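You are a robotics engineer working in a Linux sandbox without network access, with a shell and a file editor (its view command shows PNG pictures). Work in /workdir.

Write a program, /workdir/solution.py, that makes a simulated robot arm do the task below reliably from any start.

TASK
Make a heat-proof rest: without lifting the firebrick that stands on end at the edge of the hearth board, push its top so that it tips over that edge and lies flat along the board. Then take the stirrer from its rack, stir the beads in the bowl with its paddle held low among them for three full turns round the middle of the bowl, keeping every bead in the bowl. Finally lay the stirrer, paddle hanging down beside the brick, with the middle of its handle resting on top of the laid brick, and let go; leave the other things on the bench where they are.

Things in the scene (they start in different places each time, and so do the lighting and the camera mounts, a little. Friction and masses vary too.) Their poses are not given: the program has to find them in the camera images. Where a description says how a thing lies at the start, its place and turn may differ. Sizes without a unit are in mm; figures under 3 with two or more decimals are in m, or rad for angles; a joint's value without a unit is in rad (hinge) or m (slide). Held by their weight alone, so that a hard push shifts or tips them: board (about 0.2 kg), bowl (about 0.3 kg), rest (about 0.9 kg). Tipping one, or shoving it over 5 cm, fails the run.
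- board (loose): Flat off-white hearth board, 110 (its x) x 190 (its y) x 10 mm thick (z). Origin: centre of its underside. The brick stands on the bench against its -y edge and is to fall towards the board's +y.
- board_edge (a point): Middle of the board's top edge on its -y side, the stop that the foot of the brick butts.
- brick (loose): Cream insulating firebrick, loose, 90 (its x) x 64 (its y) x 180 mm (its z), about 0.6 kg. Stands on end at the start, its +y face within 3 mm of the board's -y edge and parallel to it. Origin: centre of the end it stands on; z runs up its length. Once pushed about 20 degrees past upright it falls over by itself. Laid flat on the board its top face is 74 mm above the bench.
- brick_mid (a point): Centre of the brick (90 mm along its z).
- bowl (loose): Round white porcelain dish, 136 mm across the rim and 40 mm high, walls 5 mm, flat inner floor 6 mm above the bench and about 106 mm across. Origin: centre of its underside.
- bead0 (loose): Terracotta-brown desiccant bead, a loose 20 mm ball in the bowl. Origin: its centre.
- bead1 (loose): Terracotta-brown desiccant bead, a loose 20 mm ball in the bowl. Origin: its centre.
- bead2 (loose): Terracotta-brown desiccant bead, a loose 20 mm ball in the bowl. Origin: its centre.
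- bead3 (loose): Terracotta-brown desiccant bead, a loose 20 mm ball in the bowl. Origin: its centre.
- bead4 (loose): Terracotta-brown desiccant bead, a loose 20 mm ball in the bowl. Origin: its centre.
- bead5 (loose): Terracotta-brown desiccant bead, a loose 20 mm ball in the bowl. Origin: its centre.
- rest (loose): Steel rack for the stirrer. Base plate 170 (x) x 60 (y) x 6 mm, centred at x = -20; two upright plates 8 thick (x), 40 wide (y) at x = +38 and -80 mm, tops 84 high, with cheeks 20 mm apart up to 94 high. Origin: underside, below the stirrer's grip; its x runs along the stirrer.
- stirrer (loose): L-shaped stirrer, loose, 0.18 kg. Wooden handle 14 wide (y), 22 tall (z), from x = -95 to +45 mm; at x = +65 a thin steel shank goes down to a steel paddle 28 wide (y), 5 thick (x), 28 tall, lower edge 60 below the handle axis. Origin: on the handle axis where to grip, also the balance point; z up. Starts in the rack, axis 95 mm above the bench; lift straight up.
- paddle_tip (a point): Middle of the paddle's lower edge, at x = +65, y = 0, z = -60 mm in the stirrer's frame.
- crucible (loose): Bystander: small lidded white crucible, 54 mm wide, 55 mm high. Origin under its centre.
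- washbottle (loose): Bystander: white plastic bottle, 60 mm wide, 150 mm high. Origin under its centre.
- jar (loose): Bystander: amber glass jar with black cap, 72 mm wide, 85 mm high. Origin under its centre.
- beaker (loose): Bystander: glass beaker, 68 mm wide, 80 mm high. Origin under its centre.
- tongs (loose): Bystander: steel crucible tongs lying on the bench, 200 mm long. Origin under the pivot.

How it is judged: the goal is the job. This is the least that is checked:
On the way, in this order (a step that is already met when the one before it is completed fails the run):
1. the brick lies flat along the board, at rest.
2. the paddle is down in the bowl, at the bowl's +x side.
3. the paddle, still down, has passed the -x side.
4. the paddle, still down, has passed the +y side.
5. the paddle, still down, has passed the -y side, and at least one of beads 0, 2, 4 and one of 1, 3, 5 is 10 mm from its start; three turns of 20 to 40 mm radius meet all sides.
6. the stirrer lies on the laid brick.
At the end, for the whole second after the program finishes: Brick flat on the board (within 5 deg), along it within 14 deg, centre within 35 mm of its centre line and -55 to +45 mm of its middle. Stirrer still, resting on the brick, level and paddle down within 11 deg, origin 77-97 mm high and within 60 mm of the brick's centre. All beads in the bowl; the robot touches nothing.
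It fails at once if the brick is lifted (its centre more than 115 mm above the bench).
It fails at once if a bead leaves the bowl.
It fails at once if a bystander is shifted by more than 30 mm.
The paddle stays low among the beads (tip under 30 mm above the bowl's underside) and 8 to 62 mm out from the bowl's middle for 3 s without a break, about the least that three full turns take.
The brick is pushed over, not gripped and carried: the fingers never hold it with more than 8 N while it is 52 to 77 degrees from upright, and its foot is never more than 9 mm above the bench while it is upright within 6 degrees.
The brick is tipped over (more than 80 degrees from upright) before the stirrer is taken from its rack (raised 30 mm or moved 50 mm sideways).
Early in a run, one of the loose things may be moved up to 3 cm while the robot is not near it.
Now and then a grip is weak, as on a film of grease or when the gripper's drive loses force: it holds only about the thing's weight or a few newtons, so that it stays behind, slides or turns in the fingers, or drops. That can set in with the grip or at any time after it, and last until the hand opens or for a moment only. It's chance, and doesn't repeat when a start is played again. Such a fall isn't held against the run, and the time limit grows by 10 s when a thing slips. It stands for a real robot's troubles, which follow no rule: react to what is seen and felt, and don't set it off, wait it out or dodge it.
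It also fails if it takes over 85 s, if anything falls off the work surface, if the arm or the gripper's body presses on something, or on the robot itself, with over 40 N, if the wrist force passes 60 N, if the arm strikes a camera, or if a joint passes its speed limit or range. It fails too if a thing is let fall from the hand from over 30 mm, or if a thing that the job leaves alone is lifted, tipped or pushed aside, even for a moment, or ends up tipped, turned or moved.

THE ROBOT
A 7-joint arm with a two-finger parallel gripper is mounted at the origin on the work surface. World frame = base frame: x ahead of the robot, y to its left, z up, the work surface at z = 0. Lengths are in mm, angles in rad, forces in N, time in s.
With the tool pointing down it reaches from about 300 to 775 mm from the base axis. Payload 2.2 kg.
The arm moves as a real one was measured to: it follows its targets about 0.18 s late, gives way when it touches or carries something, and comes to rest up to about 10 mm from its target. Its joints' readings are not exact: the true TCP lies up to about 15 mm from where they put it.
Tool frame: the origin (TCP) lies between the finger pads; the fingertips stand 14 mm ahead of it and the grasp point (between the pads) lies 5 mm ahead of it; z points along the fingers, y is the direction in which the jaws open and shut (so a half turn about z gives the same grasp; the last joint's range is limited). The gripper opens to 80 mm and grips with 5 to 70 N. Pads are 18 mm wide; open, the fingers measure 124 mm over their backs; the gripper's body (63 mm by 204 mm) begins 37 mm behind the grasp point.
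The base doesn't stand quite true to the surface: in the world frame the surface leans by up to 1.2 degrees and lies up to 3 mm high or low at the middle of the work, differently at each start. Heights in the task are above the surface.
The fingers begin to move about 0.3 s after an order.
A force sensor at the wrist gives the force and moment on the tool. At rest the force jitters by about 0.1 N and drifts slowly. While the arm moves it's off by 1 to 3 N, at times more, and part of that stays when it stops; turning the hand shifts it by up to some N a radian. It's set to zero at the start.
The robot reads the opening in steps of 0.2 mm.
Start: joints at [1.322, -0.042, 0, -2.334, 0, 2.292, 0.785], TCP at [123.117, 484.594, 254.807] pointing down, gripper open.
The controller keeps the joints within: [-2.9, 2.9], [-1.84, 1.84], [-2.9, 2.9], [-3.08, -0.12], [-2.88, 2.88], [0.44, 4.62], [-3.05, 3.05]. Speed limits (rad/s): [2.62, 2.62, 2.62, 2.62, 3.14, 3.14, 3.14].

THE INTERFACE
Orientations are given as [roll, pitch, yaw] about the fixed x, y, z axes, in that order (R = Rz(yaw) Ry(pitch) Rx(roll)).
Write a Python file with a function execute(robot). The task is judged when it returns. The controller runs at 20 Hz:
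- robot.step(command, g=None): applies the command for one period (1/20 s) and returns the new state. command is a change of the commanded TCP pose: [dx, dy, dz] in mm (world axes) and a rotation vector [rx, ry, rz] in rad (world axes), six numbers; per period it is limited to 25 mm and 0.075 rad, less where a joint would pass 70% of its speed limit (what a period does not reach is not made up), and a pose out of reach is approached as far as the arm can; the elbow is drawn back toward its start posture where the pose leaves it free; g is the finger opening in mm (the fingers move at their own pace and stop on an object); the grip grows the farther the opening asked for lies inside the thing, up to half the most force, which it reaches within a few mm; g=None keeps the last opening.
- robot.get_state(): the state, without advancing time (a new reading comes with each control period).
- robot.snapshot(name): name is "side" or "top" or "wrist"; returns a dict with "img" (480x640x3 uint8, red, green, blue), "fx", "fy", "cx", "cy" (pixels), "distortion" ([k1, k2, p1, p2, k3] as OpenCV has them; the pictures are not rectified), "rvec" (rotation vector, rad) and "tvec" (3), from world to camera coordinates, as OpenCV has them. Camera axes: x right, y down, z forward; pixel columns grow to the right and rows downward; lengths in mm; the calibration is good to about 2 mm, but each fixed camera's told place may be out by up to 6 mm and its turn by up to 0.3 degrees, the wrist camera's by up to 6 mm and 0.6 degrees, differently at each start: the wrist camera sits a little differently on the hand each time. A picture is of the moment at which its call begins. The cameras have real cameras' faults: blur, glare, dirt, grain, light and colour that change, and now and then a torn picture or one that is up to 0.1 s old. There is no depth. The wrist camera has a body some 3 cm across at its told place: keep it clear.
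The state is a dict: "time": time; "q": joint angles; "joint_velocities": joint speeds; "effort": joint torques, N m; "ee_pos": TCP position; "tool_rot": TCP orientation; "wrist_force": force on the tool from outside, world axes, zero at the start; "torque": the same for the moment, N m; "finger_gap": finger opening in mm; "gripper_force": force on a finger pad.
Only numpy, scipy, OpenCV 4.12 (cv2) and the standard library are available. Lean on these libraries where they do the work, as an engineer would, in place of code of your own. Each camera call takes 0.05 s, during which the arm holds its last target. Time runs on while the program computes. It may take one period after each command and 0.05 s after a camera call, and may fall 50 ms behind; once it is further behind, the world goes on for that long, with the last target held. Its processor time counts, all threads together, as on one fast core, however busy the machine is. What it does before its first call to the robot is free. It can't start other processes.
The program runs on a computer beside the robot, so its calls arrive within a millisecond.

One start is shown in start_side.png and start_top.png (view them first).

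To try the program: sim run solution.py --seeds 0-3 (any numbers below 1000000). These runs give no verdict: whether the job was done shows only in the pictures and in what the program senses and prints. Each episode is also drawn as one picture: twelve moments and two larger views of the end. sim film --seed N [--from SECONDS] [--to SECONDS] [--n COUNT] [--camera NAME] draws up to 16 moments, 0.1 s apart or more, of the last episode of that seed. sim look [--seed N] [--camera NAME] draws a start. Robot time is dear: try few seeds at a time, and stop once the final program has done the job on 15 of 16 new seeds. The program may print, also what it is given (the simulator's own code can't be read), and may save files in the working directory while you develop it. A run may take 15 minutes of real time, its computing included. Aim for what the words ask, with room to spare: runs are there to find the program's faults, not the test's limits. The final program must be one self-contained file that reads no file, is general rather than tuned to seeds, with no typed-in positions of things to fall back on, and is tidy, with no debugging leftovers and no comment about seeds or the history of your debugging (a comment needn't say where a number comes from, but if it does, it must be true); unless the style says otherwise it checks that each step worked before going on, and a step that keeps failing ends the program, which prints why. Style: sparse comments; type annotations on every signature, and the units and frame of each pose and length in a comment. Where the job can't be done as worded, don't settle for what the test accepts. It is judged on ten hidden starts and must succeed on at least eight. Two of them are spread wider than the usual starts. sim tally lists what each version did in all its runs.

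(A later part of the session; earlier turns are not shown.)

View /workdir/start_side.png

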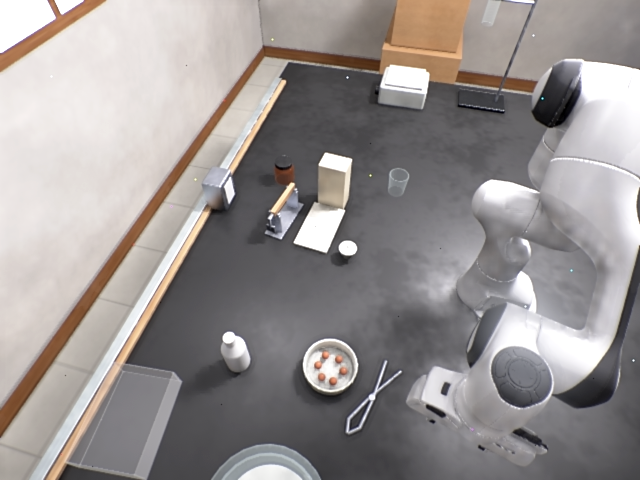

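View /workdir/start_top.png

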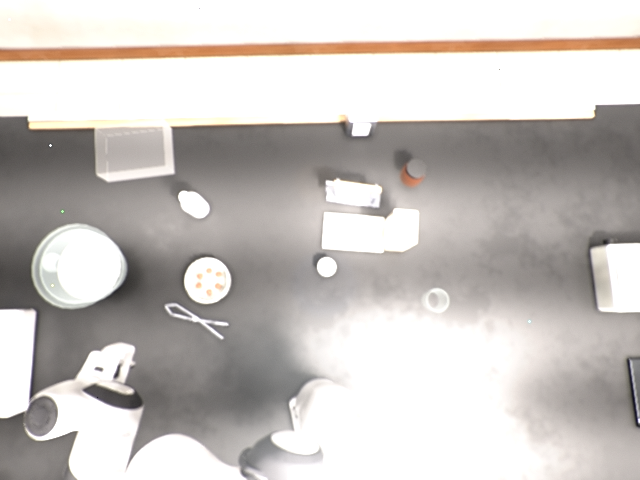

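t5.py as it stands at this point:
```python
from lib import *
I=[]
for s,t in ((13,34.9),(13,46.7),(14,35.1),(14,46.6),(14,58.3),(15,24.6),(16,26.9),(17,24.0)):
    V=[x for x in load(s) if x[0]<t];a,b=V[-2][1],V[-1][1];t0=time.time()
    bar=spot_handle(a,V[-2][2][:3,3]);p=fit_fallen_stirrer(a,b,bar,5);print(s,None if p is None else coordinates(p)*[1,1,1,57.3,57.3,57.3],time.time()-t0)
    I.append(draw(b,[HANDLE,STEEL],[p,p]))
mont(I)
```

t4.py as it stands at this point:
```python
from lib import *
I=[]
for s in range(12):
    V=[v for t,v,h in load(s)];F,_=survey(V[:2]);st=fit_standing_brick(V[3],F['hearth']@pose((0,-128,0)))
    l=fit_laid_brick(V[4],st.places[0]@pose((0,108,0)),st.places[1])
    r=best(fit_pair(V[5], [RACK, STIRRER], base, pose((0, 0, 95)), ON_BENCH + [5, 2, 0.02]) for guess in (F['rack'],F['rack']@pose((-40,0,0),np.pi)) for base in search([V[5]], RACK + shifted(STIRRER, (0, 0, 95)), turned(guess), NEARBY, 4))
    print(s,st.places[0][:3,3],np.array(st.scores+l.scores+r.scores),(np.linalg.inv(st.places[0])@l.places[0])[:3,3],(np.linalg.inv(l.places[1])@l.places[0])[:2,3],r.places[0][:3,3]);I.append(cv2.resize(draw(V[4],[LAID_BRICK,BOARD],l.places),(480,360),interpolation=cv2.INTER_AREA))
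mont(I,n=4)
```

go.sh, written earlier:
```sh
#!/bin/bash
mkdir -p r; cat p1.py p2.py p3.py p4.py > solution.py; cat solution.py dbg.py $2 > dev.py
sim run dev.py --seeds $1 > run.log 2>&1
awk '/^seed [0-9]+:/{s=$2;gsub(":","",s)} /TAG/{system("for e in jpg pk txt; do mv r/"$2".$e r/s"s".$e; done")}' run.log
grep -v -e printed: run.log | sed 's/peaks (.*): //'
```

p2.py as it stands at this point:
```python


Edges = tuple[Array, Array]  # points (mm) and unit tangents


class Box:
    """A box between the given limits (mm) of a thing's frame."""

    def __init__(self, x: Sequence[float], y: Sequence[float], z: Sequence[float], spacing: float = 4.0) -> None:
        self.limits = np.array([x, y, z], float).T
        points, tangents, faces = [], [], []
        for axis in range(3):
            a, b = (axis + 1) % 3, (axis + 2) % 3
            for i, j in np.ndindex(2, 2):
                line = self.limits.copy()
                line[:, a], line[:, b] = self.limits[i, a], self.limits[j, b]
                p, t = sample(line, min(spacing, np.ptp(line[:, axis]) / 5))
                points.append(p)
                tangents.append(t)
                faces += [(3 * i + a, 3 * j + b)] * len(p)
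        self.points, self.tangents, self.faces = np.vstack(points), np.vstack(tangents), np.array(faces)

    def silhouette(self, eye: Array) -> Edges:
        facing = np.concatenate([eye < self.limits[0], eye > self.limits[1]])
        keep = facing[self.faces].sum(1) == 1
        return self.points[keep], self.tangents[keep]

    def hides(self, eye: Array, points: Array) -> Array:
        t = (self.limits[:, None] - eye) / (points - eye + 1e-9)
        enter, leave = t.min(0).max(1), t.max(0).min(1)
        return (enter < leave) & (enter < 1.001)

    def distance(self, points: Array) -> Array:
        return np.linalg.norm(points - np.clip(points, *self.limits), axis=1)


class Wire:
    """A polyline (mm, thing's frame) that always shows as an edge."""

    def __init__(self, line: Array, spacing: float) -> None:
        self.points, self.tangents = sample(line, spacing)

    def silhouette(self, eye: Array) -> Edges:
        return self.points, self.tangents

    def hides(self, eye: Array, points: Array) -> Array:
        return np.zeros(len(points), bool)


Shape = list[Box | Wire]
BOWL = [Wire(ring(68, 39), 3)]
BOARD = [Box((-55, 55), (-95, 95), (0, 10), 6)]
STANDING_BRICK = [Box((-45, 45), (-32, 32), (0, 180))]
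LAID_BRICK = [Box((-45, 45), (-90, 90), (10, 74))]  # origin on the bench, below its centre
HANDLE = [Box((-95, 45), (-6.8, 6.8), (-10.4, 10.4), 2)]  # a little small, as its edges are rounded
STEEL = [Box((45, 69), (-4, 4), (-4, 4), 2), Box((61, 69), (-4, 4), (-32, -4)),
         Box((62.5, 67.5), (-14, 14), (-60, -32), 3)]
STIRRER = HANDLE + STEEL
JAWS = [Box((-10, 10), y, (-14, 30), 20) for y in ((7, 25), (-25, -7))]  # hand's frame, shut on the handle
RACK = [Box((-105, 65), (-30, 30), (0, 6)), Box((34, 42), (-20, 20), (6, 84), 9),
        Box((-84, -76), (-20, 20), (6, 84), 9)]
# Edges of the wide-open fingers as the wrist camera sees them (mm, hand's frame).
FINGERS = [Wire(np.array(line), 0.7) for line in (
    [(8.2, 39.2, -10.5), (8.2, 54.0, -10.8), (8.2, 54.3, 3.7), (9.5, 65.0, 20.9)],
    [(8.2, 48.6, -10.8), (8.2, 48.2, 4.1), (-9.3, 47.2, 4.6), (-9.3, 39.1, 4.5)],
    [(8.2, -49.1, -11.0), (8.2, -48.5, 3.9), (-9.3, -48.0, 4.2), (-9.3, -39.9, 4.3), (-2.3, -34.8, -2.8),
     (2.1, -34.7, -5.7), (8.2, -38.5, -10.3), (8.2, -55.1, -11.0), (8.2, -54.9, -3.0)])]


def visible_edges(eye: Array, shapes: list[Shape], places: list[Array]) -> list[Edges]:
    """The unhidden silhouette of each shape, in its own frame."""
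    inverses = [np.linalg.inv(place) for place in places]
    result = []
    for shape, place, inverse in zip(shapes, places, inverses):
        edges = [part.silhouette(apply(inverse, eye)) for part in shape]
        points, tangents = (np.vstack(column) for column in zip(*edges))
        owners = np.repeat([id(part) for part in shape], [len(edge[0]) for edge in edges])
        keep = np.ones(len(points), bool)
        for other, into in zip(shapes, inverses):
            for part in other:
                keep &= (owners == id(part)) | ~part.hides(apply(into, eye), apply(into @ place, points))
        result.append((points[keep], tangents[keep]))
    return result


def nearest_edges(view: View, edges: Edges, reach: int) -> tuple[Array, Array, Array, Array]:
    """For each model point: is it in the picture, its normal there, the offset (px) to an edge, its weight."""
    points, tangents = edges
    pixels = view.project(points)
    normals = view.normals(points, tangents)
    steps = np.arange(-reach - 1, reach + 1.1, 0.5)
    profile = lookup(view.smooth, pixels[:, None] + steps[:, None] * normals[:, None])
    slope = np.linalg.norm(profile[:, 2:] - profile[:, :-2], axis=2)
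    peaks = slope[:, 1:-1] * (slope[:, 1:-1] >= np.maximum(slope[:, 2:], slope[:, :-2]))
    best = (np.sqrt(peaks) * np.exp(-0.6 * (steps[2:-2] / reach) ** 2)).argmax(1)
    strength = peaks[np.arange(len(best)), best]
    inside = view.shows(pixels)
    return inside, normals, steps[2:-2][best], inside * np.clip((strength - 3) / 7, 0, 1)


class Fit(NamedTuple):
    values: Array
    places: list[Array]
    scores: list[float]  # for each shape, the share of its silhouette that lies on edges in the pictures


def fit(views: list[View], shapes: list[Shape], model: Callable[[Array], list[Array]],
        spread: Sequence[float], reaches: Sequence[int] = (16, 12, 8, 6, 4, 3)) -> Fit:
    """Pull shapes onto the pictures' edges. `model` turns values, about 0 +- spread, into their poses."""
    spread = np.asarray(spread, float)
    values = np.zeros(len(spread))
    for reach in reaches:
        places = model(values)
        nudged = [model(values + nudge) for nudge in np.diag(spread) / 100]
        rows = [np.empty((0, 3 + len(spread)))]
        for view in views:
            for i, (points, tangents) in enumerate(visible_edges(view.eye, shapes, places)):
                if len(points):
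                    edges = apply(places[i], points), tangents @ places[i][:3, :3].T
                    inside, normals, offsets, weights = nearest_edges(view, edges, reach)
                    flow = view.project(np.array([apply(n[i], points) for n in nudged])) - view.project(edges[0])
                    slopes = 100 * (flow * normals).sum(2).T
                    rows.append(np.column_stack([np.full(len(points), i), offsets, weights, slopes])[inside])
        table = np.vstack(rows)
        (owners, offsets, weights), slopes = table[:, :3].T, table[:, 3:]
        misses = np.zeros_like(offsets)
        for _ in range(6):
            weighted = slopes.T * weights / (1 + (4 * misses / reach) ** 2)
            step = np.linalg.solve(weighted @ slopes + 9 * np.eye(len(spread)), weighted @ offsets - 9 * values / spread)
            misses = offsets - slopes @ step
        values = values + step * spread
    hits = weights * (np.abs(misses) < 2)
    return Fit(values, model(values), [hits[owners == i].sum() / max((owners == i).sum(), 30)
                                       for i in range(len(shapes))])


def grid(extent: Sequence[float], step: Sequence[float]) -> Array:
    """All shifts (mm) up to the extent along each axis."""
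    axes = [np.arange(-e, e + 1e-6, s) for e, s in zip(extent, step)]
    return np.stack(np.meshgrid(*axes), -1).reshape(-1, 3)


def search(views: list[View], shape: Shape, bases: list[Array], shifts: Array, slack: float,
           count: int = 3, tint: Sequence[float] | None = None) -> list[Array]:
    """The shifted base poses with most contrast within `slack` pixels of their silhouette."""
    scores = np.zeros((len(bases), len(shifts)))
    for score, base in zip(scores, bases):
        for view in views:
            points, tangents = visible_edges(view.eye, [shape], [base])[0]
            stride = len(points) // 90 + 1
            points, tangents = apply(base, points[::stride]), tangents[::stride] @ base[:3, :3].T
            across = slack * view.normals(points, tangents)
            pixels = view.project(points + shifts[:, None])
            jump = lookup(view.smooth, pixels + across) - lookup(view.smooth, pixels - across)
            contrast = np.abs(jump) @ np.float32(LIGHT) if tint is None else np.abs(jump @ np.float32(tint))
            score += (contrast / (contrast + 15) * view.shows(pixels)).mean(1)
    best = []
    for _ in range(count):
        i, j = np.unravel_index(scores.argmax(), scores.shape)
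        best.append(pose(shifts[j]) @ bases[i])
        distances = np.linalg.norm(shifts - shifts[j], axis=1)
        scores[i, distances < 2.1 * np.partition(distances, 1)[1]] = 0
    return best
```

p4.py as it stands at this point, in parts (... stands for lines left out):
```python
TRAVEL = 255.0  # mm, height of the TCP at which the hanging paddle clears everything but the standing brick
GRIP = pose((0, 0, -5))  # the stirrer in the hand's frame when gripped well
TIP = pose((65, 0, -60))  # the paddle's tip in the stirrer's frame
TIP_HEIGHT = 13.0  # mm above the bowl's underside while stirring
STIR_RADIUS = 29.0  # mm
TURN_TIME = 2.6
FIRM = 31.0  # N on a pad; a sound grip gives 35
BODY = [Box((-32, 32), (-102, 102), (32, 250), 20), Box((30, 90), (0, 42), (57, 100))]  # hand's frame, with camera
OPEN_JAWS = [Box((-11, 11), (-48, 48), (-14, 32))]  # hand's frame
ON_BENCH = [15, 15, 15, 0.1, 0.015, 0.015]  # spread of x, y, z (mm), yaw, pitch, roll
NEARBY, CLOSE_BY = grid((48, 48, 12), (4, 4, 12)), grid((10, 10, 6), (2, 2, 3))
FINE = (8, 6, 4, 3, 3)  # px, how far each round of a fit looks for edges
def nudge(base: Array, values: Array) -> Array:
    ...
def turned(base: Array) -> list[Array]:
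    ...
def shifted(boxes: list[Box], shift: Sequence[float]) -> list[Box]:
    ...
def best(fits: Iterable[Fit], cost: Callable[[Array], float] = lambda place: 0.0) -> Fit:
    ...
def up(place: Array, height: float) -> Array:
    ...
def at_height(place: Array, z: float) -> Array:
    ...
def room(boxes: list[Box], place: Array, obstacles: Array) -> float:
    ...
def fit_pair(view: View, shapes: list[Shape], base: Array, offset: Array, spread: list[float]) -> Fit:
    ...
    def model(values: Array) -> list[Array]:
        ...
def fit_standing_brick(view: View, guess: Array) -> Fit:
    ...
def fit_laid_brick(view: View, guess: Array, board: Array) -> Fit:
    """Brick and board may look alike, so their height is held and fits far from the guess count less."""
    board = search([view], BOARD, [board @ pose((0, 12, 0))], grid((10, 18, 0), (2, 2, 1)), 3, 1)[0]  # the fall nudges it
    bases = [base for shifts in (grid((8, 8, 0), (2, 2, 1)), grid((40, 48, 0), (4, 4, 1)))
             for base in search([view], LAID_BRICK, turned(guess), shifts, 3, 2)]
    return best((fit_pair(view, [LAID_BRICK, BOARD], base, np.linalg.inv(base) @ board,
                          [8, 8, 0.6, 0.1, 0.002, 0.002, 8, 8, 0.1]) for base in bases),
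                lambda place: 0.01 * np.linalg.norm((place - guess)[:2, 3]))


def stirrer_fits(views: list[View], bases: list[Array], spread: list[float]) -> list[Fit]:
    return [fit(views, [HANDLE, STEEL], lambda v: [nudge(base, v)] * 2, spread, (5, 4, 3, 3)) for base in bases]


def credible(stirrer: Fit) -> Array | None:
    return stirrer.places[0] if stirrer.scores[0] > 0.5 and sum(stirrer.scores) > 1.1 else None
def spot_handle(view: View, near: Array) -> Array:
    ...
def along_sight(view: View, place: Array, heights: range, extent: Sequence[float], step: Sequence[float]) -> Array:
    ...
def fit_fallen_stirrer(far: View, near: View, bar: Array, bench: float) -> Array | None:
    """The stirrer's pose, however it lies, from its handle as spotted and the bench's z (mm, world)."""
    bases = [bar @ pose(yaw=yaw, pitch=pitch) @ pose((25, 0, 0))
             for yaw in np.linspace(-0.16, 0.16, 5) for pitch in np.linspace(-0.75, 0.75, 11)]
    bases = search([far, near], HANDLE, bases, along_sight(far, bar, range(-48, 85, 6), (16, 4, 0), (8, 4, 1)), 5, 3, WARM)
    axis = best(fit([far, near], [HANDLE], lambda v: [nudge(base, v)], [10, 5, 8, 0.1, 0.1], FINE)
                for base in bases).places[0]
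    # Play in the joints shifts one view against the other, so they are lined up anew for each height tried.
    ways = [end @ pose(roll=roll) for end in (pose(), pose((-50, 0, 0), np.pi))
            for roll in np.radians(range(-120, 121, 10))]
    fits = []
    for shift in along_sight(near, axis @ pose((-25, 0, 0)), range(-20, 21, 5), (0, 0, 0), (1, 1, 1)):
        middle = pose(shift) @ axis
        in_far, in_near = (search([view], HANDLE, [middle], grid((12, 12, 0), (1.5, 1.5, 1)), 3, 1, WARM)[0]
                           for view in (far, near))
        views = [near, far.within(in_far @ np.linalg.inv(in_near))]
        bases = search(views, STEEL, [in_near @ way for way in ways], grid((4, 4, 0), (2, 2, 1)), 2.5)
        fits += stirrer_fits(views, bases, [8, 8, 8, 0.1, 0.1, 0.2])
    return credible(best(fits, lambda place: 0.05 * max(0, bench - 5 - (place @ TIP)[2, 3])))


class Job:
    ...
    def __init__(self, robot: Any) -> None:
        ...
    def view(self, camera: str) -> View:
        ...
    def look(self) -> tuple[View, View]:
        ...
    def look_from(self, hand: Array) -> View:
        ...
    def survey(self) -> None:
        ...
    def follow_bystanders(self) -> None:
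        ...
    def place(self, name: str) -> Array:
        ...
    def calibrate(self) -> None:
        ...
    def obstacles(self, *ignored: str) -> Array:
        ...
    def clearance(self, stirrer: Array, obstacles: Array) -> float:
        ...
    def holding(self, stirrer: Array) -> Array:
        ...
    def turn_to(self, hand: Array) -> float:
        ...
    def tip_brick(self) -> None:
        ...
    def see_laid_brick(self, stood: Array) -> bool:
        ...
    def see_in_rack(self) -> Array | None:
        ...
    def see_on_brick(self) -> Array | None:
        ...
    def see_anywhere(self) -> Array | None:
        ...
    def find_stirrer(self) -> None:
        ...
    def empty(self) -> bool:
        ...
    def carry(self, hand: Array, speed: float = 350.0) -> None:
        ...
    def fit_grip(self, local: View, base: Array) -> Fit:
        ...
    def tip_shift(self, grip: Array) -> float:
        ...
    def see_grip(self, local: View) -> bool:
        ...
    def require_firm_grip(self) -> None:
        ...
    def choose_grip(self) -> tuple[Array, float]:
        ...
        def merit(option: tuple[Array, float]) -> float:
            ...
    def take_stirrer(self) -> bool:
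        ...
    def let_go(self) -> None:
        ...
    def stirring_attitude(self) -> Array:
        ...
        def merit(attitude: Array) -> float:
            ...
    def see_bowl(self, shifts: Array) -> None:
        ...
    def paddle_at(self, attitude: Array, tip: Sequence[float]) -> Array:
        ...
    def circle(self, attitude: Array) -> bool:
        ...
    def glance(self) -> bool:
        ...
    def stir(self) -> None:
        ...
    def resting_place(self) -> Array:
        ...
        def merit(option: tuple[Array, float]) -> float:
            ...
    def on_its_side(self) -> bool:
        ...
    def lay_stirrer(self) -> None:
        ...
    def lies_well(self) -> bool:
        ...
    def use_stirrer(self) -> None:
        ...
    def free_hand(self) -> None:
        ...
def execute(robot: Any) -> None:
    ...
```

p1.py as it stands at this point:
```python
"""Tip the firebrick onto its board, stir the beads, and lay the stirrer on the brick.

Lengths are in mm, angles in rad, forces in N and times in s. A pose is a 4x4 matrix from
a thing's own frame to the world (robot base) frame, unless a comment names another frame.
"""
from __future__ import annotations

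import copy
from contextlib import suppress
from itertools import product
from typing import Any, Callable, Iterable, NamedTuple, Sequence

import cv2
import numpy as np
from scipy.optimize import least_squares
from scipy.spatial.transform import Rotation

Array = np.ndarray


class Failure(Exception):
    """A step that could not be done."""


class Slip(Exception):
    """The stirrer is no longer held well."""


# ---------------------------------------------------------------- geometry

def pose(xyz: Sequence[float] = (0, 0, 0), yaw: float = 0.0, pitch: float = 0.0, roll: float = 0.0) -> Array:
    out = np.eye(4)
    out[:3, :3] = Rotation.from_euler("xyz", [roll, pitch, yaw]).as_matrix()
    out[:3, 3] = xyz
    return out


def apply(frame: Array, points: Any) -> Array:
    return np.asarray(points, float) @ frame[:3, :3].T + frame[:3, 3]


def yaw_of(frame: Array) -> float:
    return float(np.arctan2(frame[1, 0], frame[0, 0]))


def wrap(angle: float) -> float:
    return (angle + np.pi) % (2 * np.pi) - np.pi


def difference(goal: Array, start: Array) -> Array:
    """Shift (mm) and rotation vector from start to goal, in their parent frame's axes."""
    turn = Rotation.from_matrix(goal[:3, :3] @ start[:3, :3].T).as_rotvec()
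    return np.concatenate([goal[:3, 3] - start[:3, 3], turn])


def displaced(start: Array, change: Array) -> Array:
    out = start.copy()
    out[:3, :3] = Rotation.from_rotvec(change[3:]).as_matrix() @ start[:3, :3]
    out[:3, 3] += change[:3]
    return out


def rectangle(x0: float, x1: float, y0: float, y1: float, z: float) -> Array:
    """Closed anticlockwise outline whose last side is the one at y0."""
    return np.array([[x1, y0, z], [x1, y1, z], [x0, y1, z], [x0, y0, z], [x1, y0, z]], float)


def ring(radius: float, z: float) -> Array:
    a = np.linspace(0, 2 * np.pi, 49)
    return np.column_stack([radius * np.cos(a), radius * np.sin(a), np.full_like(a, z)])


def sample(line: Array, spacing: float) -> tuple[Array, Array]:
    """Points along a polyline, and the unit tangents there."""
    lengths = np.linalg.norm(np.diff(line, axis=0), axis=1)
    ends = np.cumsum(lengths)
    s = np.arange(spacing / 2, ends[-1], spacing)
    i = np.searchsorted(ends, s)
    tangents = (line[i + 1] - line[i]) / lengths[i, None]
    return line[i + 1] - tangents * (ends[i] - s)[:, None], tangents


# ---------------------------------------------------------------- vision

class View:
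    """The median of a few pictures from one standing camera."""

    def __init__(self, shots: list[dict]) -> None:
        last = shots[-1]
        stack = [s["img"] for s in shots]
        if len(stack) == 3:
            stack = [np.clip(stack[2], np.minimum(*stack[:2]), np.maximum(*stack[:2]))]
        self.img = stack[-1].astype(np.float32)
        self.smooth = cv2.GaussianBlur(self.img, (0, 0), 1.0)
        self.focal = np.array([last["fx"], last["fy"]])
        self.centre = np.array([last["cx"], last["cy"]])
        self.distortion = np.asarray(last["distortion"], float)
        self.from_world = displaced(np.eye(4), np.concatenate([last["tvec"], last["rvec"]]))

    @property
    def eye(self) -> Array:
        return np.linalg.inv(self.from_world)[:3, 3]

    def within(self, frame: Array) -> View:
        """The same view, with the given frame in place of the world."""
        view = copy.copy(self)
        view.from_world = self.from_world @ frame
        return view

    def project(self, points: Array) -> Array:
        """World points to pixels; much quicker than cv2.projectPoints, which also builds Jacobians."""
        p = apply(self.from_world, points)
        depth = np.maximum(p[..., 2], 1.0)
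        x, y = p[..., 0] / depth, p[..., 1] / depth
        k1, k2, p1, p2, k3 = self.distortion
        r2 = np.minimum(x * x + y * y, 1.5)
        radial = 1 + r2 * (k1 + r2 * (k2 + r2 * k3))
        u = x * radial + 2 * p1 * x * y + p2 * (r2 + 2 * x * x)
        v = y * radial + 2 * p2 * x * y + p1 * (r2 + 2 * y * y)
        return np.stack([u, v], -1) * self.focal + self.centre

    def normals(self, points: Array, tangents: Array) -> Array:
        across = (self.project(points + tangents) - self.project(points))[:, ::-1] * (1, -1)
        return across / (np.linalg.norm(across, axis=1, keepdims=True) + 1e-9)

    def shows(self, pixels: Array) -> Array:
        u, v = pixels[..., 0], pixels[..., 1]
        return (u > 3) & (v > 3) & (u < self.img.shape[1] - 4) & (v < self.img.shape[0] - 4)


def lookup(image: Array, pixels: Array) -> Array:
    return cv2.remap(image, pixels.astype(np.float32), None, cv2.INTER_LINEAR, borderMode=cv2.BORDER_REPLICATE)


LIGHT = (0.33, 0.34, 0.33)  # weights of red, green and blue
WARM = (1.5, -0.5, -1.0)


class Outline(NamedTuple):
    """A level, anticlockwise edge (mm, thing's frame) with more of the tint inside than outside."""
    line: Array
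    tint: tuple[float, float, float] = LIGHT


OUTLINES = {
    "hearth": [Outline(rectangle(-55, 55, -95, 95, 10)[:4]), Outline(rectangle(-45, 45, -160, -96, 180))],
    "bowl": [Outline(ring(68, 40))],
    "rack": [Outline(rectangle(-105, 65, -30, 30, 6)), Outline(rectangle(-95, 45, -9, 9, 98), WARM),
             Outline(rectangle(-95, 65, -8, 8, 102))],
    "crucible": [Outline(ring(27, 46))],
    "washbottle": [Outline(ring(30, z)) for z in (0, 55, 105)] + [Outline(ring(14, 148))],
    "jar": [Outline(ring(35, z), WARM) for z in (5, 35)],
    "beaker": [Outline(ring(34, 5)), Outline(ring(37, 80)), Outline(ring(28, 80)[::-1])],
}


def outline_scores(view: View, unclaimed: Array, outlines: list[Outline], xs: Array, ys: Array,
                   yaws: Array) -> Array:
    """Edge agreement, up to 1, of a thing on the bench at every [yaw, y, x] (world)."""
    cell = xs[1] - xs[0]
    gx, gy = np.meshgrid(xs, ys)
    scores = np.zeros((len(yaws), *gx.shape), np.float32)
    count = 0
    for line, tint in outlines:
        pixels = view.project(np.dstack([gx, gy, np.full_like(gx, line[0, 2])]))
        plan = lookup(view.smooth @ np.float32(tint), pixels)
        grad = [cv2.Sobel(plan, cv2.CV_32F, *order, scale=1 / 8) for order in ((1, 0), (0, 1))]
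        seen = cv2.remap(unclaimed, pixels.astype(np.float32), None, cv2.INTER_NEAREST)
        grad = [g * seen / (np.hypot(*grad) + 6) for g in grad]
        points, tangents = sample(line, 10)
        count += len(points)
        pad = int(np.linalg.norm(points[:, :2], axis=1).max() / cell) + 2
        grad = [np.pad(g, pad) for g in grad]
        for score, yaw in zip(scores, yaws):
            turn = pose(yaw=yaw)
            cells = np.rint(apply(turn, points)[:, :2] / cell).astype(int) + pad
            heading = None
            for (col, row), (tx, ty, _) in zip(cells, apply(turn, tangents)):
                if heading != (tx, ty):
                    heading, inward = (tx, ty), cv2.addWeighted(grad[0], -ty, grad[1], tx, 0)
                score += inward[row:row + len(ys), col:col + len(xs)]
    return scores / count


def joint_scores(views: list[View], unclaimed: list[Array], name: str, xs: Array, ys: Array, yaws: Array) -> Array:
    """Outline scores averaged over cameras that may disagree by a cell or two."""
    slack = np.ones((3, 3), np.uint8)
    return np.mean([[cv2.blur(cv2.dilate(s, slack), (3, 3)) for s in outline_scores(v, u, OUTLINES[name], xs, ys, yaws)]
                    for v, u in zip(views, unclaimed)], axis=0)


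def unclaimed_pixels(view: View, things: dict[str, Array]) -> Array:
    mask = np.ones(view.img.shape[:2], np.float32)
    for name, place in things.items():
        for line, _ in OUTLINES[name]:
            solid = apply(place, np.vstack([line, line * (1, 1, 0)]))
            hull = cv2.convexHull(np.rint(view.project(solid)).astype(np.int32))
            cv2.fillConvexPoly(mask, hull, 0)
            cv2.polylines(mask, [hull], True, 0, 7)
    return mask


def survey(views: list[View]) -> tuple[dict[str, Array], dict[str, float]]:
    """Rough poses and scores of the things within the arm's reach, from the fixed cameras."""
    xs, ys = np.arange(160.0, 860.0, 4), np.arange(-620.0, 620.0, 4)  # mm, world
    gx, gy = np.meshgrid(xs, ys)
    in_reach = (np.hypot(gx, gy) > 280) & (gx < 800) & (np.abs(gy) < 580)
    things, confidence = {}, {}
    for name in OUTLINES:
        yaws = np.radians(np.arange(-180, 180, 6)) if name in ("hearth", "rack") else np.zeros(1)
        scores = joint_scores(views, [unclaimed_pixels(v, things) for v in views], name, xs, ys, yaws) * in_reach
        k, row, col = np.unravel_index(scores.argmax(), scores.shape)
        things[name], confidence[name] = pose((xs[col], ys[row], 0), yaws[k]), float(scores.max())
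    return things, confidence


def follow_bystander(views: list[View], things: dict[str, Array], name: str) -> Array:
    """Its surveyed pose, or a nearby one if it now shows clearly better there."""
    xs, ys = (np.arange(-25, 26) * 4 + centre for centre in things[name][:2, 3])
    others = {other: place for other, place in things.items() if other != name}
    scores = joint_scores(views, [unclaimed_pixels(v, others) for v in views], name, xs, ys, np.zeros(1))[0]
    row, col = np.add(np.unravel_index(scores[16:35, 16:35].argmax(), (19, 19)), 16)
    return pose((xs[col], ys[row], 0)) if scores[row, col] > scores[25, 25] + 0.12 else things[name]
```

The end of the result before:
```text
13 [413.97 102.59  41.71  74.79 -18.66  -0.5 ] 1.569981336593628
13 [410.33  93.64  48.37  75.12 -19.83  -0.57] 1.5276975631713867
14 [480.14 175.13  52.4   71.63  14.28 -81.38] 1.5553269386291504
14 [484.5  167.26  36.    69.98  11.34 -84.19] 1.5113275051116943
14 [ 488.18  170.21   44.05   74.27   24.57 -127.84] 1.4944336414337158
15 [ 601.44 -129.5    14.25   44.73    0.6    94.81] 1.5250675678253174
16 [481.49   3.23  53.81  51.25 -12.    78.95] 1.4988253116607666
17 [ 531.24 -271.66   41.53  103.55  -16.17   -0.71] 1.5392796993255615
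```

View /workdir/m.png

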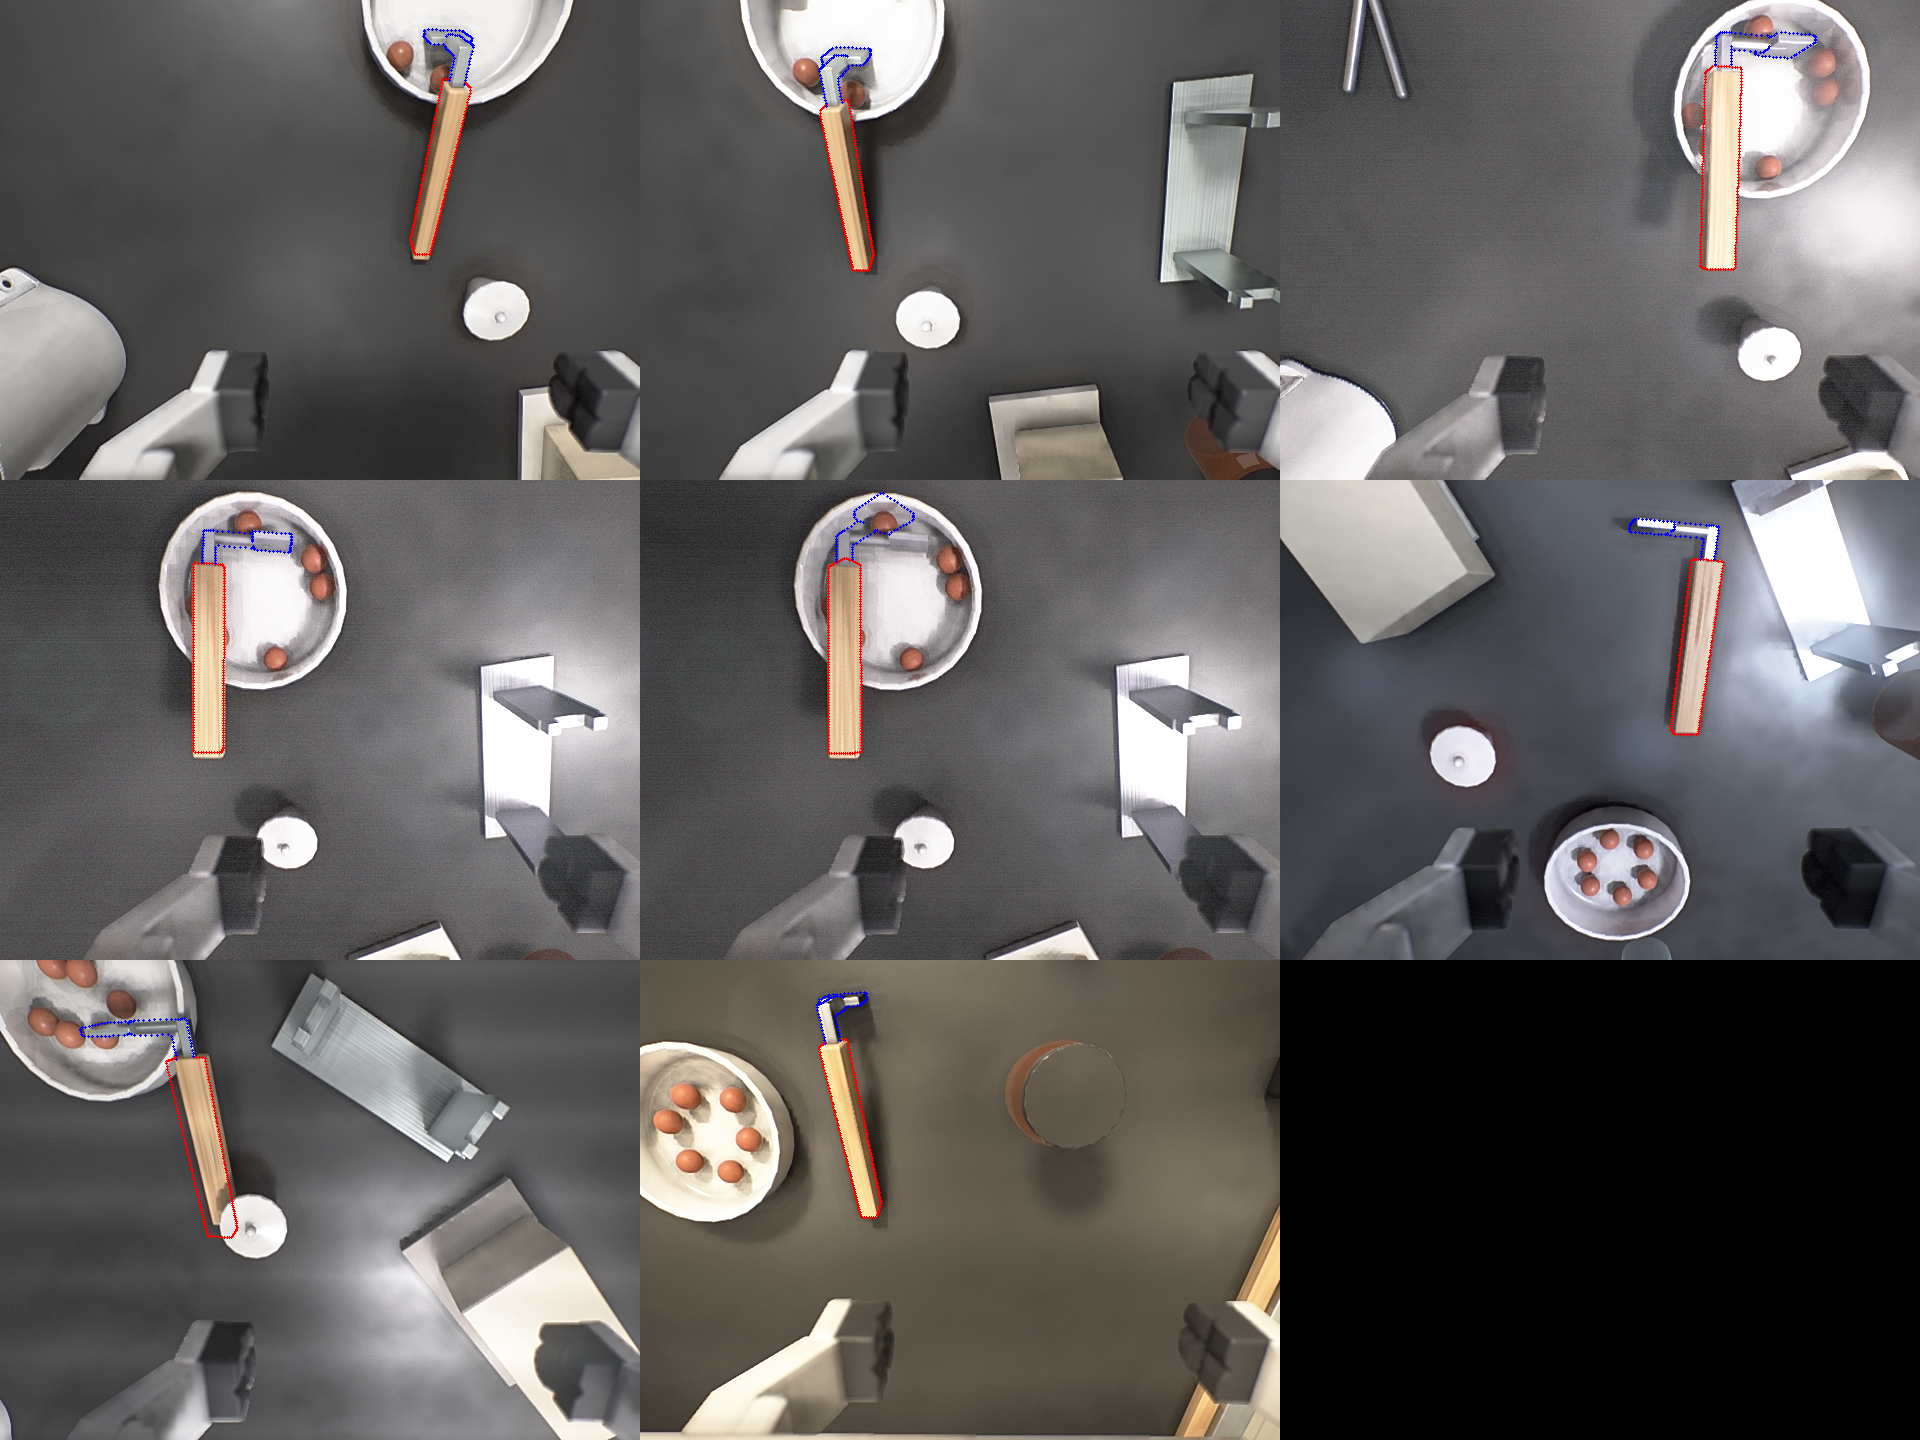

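```bash
cd /workdir; python3 - <<'E'
s=open('p2.py').read()
s=s.replace("z: Sequence[float], spacing: float = 4.0) -> None:","z: Sequence[float], spacing: float = 4.0,\n                 per_edge: int = 5) -> None:").replace("np.ptp(line[:, axis]) / 5)","np.ptp(line[:, axis]) / per_edge)").replace("(-10.4, 10.4), 2)]","(-10.4, 10.4), 2, 24)]")
open('p2.py','w').write(s)
E
python3 t5.py; python3 t4.py | cut -c1-70; python3 t5.py >/dev/null
```

View /workdir/m.png

```text
13 [411.09 101.54  48.99  75.05 -18.98  -1.67] 1.5814683437347412
13 [409.    94.4   44.3   75.2  -19.36  -0.73] 1.5136818885803223
14 [480.25 175.28  52.21  71.62  14.5  -82.47] 1.5420773029327393
14 [480.76 166.53  50.13  70.84   3.11 -95.31] 1.5234973430633545
14 [486.96 165.84  45.17  69.97  10.57 -84.6 ] 1.4898202419281006
15 [ 601.95 -129.93   11.62   44.74    0.46   94.21] 1.4757335186004639
16 [480.92   6.43  32.2   51.64 -12.59 132.64] 1.5220656394958496
17 [ 531.25 -271.73   41.59  103.58  -16.18   -0.7 ] 1.5114643573760986
0 [524.48  -2.76   9.41] [1.   0.97 0.7  0.95 0.97 0.78] [  3.97 106.4
1 [ 449.6  -436.29    6.47] [0.99 0.97 0.96 1.   0.93 0.96] [  1.54 11
2 [544.41 -25.86   4.8 ] [0.99 1.   0.9  0.98 0.97 0.87] [  2.82 110.4
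3 [ 549.66 -448.26    3.6 ] [0.99 1.   0.92 1.   0.92 0.87] [  1.35 10
4 [569.26 205.28   8.02] [1.   1.   0.89 1.   0.9  0.95] [  0.81 105.5
5 [ 507.28 -338.54   -1.27] [1.   1.   0.96 1.   0.93 0.92] [  6.44 10
6 [511.29   1.8    6.55] [0.97 1.   0.83 1.   0.9  0.9 ] [  0.88 107.7
7 [ 437.01 -439.29   -0.02] [1.   1.   0.85 0.7  0.99 0.79] [  4.99 10
8 [411.58 167.77   3.57] [0.97 1.   0.86 1.   0.92 0.93] [  2.74 109.4
9 [ 415.72 -425.      7.15] [1.   1.   0.83 1.   0.94 0.95] [  3.39 10
10 [592.34  25.38   6.19] [1.   1.   0.99 0.97 0.95 0.89] [  4.14 107.
11 [508.68  83.92  -0.58] [0.86 0.99 0.96 0.81 0.87 0.82] [  2.71 105.
```

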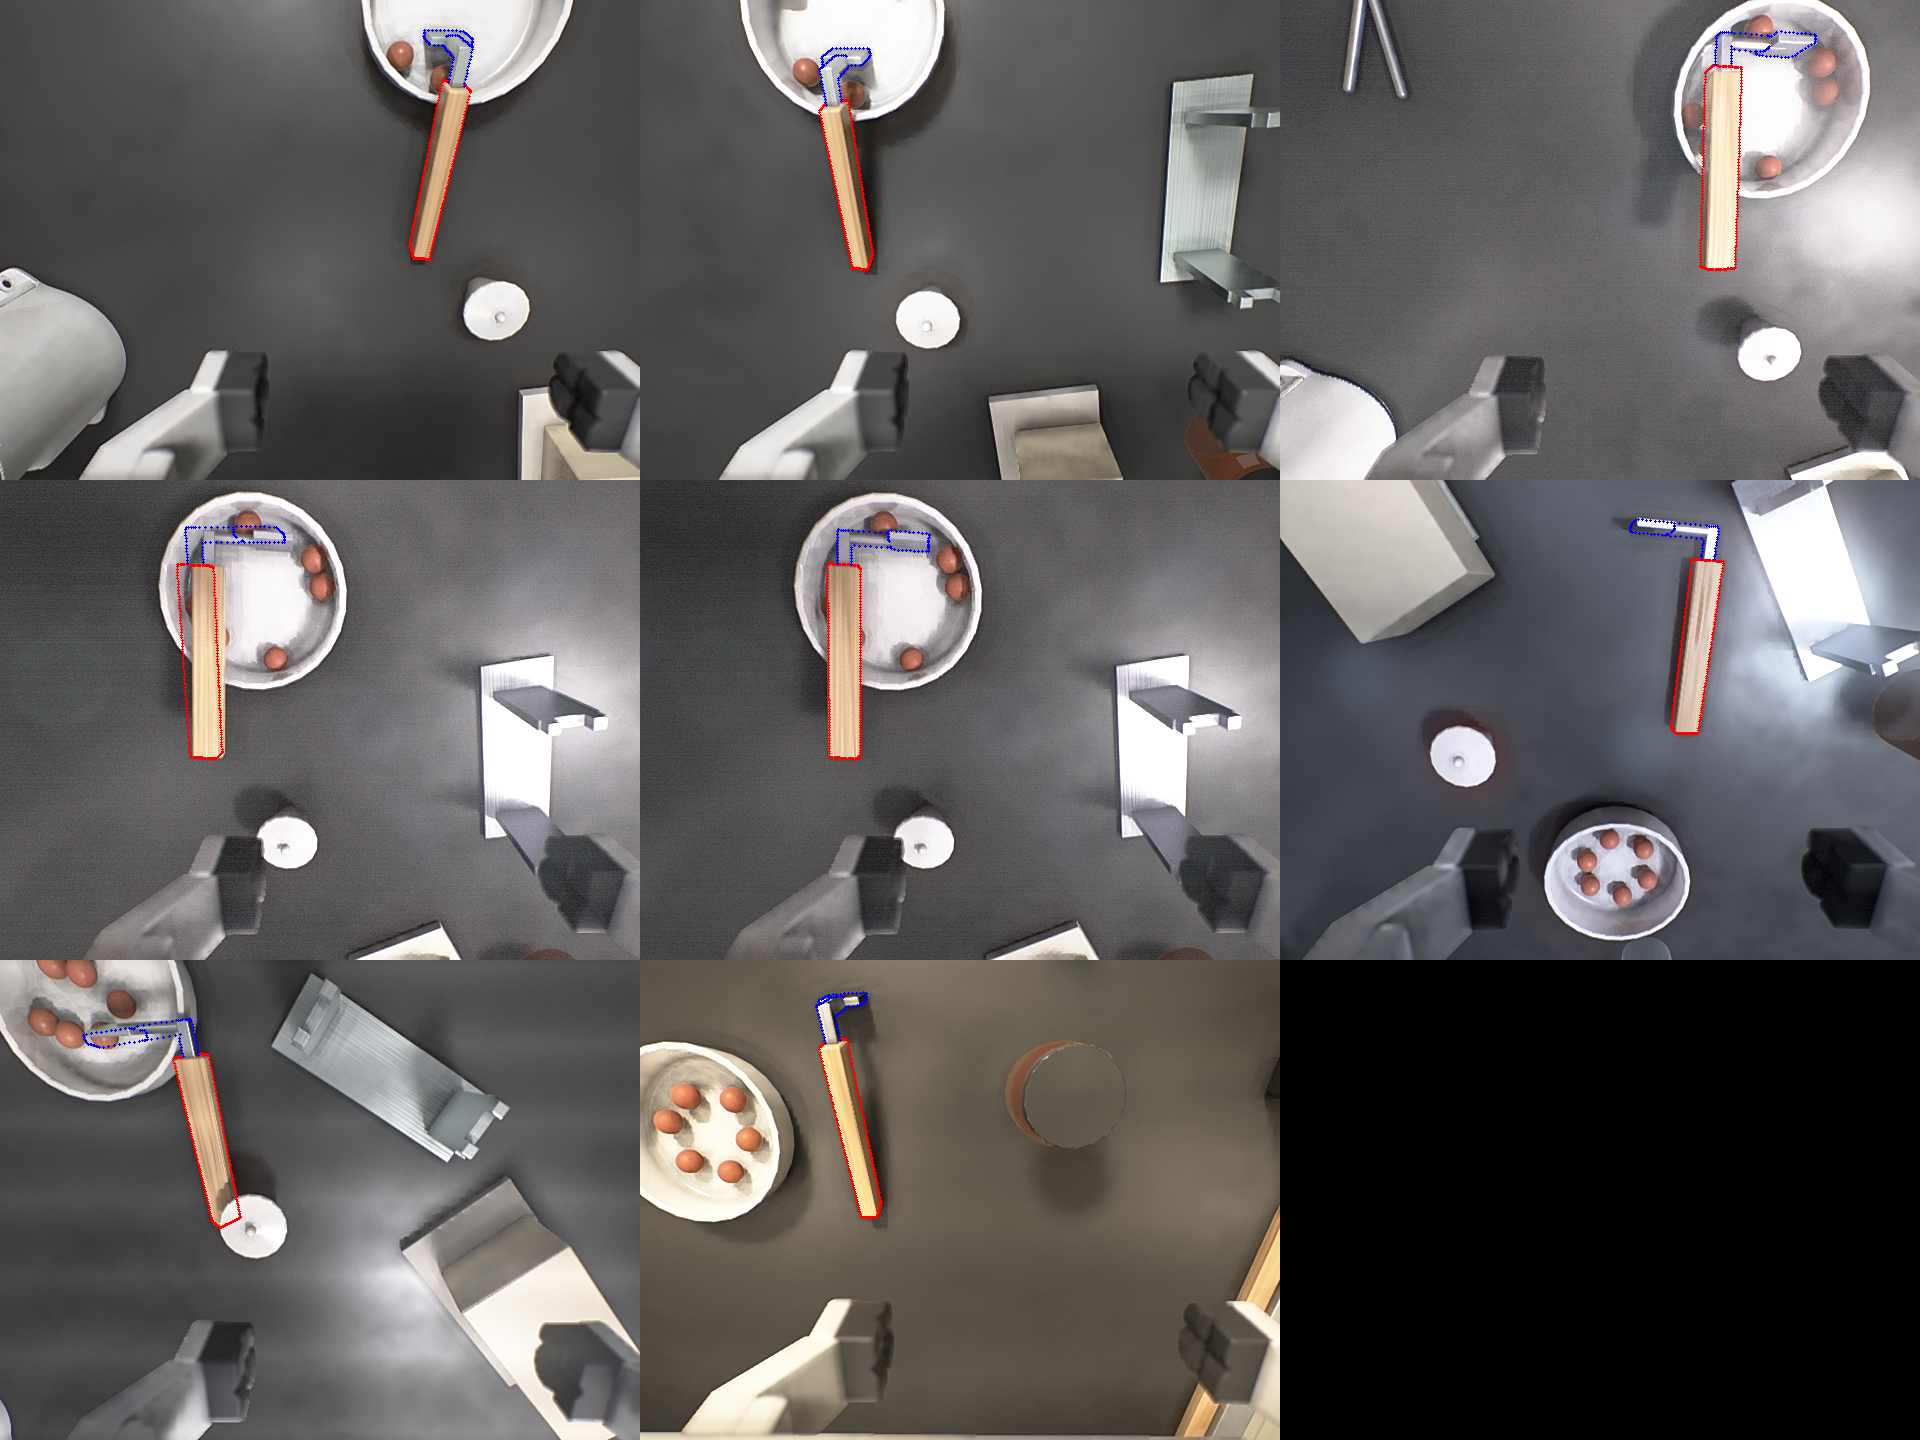

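```bash
cd /workdir; python3 - <<'E'
def sub(s,a,b):
    assert a in s,a
    return s.replace(a,b)
s=open('p4.py').read()
s=sub(s,'''pose((25, 0, 0))
             for yaw in np.linspace(-0.16, 0.16, 5) for pitch in np.linspace(-0.75, 0.75, 11)]''','''pose((25, 0, 0))
             for yaw in np.linspace(-0.15, 0.15, 7) for pitch in np.linspace(-0.7, 0.7, 15)]''')
s=sub(s,"search([far, near], HANDLE,","search([far, near], BAR,");s=sub(s,"fit([far, near], [HANDLE]","fit([far.tinted(WARM), near.tinted(WARM)], [BAR]");s=sub(s,"search([view], HANDLE, [middle]","search([view], BAR, [middle]")
a=s.index("    board = search([view], BOARD");b=s.index("def stirrer_fits")
s=s[:a]+'''    nudged = board @ pose((0, 12, 0))  # by the falling brick
    spotted = search([view], BOARD, [nudged], grid((10, 18, 0), (2, 2, 1)), 3, 1)[0]
    bases = [base for shifts in (grid((8, 8, 0), (2, 2, 1)), grid((40, 48, 0), (4, 4, 1)))
             for base in search([view], LAID_BRICK, turned(guess), shifts, 3, 2)]
    return best((fit_pair(view, [LAID_BRICK, BOARD], base, offset, [8, 8, 0.6, 0.1, 0.002, 0.002, 8, 8, 0.1])
                 for base in bases for offset in (np.linalg.inv(guess) @ nudged, np.linalg.inv(base) @ spotted)),
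                lambda place: 0.01 * np.linalg.norm((place - guess)[:2, 3]))


'''+s[b:]
open('p4.py','w').write(s)
s=open('p2.py').read()
s=sub(s,"JAWS = [","BAR = [Box((-95, 45), (-9, 9), (-9, 9), 2, 16)]  # the handle, whichever way it is rolled\nJAWS = [")
open('p2.py','w').write(s)
s=open('p1.py').read()
s=sub(s,"    def project(",'''    def tinted(self, tint: Sequence[float]) -> View:
        """The same view, showing only this mix of red, green and blue."""
        view = copy.copy(self)
        view.smooth = cv2.transform(self.smooth, np.tile(np.float32(tint), (3, 1)))
        return view

    def project(''')
open('p1.py','w').write(s)
s=open('p2.py').read()
s=sub(s,", tint: Sequence[float] | None = None","");s=sub(s," if tint is None else np.abs(jump @ np.float32(tint))","")
open('p2.py','w').write(s)
s=open('p4.py').read()
s=sub(s,"    bases = search([far, near], BAR,","    wood = [far.tinted(WARM), near.tinted(WARM)]\n    bases = search(wood, BAR,").replace("[far.tinted(WARM), near.tinted(WARM)], [BAR]","wood, [BAR]").replace("5, 3, WARM)","5)").replace("3, 1, WARM)","3, 1)").replace("for view in (far, near))","for view in wood)")
open('p4.py','w').write(s)
E
python3 t4.py | cut -c1-110;python3 t5.py; sed -i 's/-14<8/-16<8/; s/==14/==16/' inj_carry.py; sed -i 's/opening=26/opening=40/; s/opening==26/opening==40/' inj_*.py; ./go.sh 14 inj_bowl.py;  ./go.sh 18-20 inj_lay.py; ./go.sh 1 inj_carry.py
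```

```text
0 [524.48  -2.76   9.41] [1.   0.97 0.7  0.95 0.97 0.78] [  3.97 106.41   0.11] [  9.31 -34.93] [678.64  -1.83
1 [ 449.6  -436.29    6.47] [0.99 0.97 0.96 1.   0.93 0.96] [  1.56 112.7    0.57] [ -7.74 -35.72] [706.77  60
2 [544.41 -25.86   4.8 ] [0.99 1.   0.9  0.98 0.97 0.87] [  2.82 110.47   0.04] [  3.12 -30.47] [729.43 -21.84
3 [ 549.66 -448.26    3.6 ] [0.99 1.   0.92 1.   0.92 0.87] [  1.35 106.1    0.26] [ -7.65 -31.86] [725.61  41
4 [569.26 205.28   8.02] [1.   1.   0.89 1.   0.9  0.95] [  0.83 105.6   -0.03] [  1.16 -35.18] [661.7   52.53
5 [ 507.28 -338.54   -1.27] [1.   1.   0.96 1.   0.93 0.92] [  6.44 109.59   0.33] [  9.19 -36.42] [726.94  30
6 [511.29   1.8    6.55] [0.97 1.   0.84 1.   0.9  0.9 ] [  0.92 107.69   0.38] [ -6.68 -35.04] [654.44 120.24
7 [ 437.01 -439.29   -0.02] [1.   1.   0.85 1.   0.99 0.79] [  4.94 105.18   0.12] [ -0.09 -35.03] [633.16  29
8 [411.58 167.77   3.57] [0.97 1.   0.86 1.   0.92 0.93] [  2.72 109.49   0.21] [  0.27 -33.44] [634.12 124.29
9 [ 415.72 -425.      7.15] [1.   1.   0.83 1.   0.94 0.95] [  3.39 100.91   0.15] [ -0.07 -35.77] [717.63  62
10 [592.34  25.38   6.19] [1.   1.   1.   0.97 0.95 0.89] [  4.15 107.94   0.34] [  9.22 -33.73] [661.09 -89.5
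11 [508.68  83.92  -0.58] [0.86 0.99 0.96 1.   0.87 0.82] [  2.73 105.3    0.25] [  2.14 -33.28] [628.16 -98.6
13 [413.44 102.56  43.16  74.84 -18.6   -0.44] 1.839970350265503
13 [410.33  93.66  48.3   75.06 -19.98  -0.5 ] 1.8027575016021729
14 [481.69 172.16  46.3   71.78  13.09 -83.29] 1.7511403560638428
14 [486.79 165.6   44.49  70.23  11.95 -85.16] 1.7100131511688232
14 [487.3  165.48  45.99  70.07  11.92 -85.46] 1.7976453304290771
15 [ 603.24 -131.01   14.5    44.06   -2.1    88.71] 1.7866685390472412
16 [483.44   4.3   41.8   51.61 -13.49  86.83] 1.695354700088501
17 [ 531.23 -271.68   41.53  103.58  -16.09   -0.72] 1.7809958457946777
seed 14: ran (85.4 s, 5.35 s of it while the program computed)
  {'wrist_N': 3.27, 'joint_speed': 0.44}
     27.7 ** INJECT
     28.7 ** The stirrer slipped: it fell from the hand.
    on brick [ 10.5 -30.2  86.2] tilt 0.4
     83.5 ** Done: brick laid, beads stirred, stirrer resting on the brick.
    seen r [28. 29. 30. 28. 27. 30. 28. 29. 27. 28. 28. 20.] z [13. 15. 15. 14. 15. 14. 13. 14. 14. 14. 14. 13.]
    TAG 472602 end 83.3 weak [(28.7, 1, 0.0), (54.4, 1, 0.4)]
seed 14 drawn, picture: /workdir/pics/film_45_14.png
1 run
seed 18: stopped at 85.00 s: out of time (85.0 s, 5.56 s of it while the program computed)
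  {'wrist_N': 24.09, 'joint_speed': 0.67}
     38.3 ** INJECT
     39.7 ** The stirrer slipped: it fell from the hand.
    on brick [-126.8  106.5   10.2] tilt 108.0
     52.4 ** Gripping the stirrer again: it does not show between the fingers.
    on brick [-129.2  100.7    8.7] tilt 100.7
    on brick [  5.  -60.7  87.8] tilt 0.7
    seen r [28. 29. 29. 27. 31. 28. 29. 28. 20.] z [13. 15. 13. 13. 13. 13. 13. 14. 13.]
    TAG 472651 end 85.0 weak [(17.2, 1, 0.2), (81.8, 1, 0.2)]
seed 19: ran (48.88 s, 3.98 s of it while the program computed)
  {'wrist_N': 2.73, 'joint_speed': 0.43}
     39.5 ** INJECT
     40.9 ** The stirrer slipped: it fell from the hand.
    on brick [-232.1    6.     9.1] tilt 94.3
     47.2 ** Stopped: the stirrer lies where the hand cannot take it.
    seen r [27. 29. 30. 28. 31. 28. 29. 29. 20.] z [14. 15. 15. 13. 14. 15. 14. 14. 13.]
    TAG 504520 end 45.9 weak [(18.2, 1, 0.1)]
seed 20: stopped at 85.00 s: out of time (85.0 s, 5.97 s of it while the program computed)
  {'wrist_N': 4.21, 'joint_speed': 0.65}
     37.8 ** INJECT
     39.0 ** The stirrer slipped: it fell from the hand.
    on brick [-166.4   82.4   11.4] tilt 94.3
     72.5 ** Gripping the stirrer again: the grip is weak.
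    on brick [-183.5   80.9   18.4] tilt 57.7
    seen r [29. 30. 27. 29. 30. 28. 29. 28. 20.] z [11. 11. 12. 10. 12. 12. 12. 13. 11.]
    TAG 482005 end 85.0 weak []
seed 18 drawn, picture: /workdir/pics/film_48_18.png
seed 19 drawn, picture: /workdir/pics/film_48_19.png
seed 20 drawn, picture: /workdir/pics/film_48_20.png
3 run
seed 1: ran (61.57 s, 4.17 s of it while the program computed)
  {'wrist_N': 7.08, 'joint_speed': 0.39}
     20.8 ** INJECT
     22.1 ** The stirrer slipped: it fell from the hand.
    on brick [ 6.4 -5.7 86.7] tilt 0.6
     59.9 ** Done: brick laid, beads stirred, stirrer resting on the brick.
    seen r [30. 30. 28. 28. 30. 31. 30. 28. 23.] z [12. 14. 13. 12. 13. 12. 13. 13. 12.]
    TAG 494495 end 59.7 weak [(17.9, 1, 0.2), (31.6, 1, 0.3)]
seed 1 drawn, picture: /workdir/pics/film_49_1.png
1 run
```

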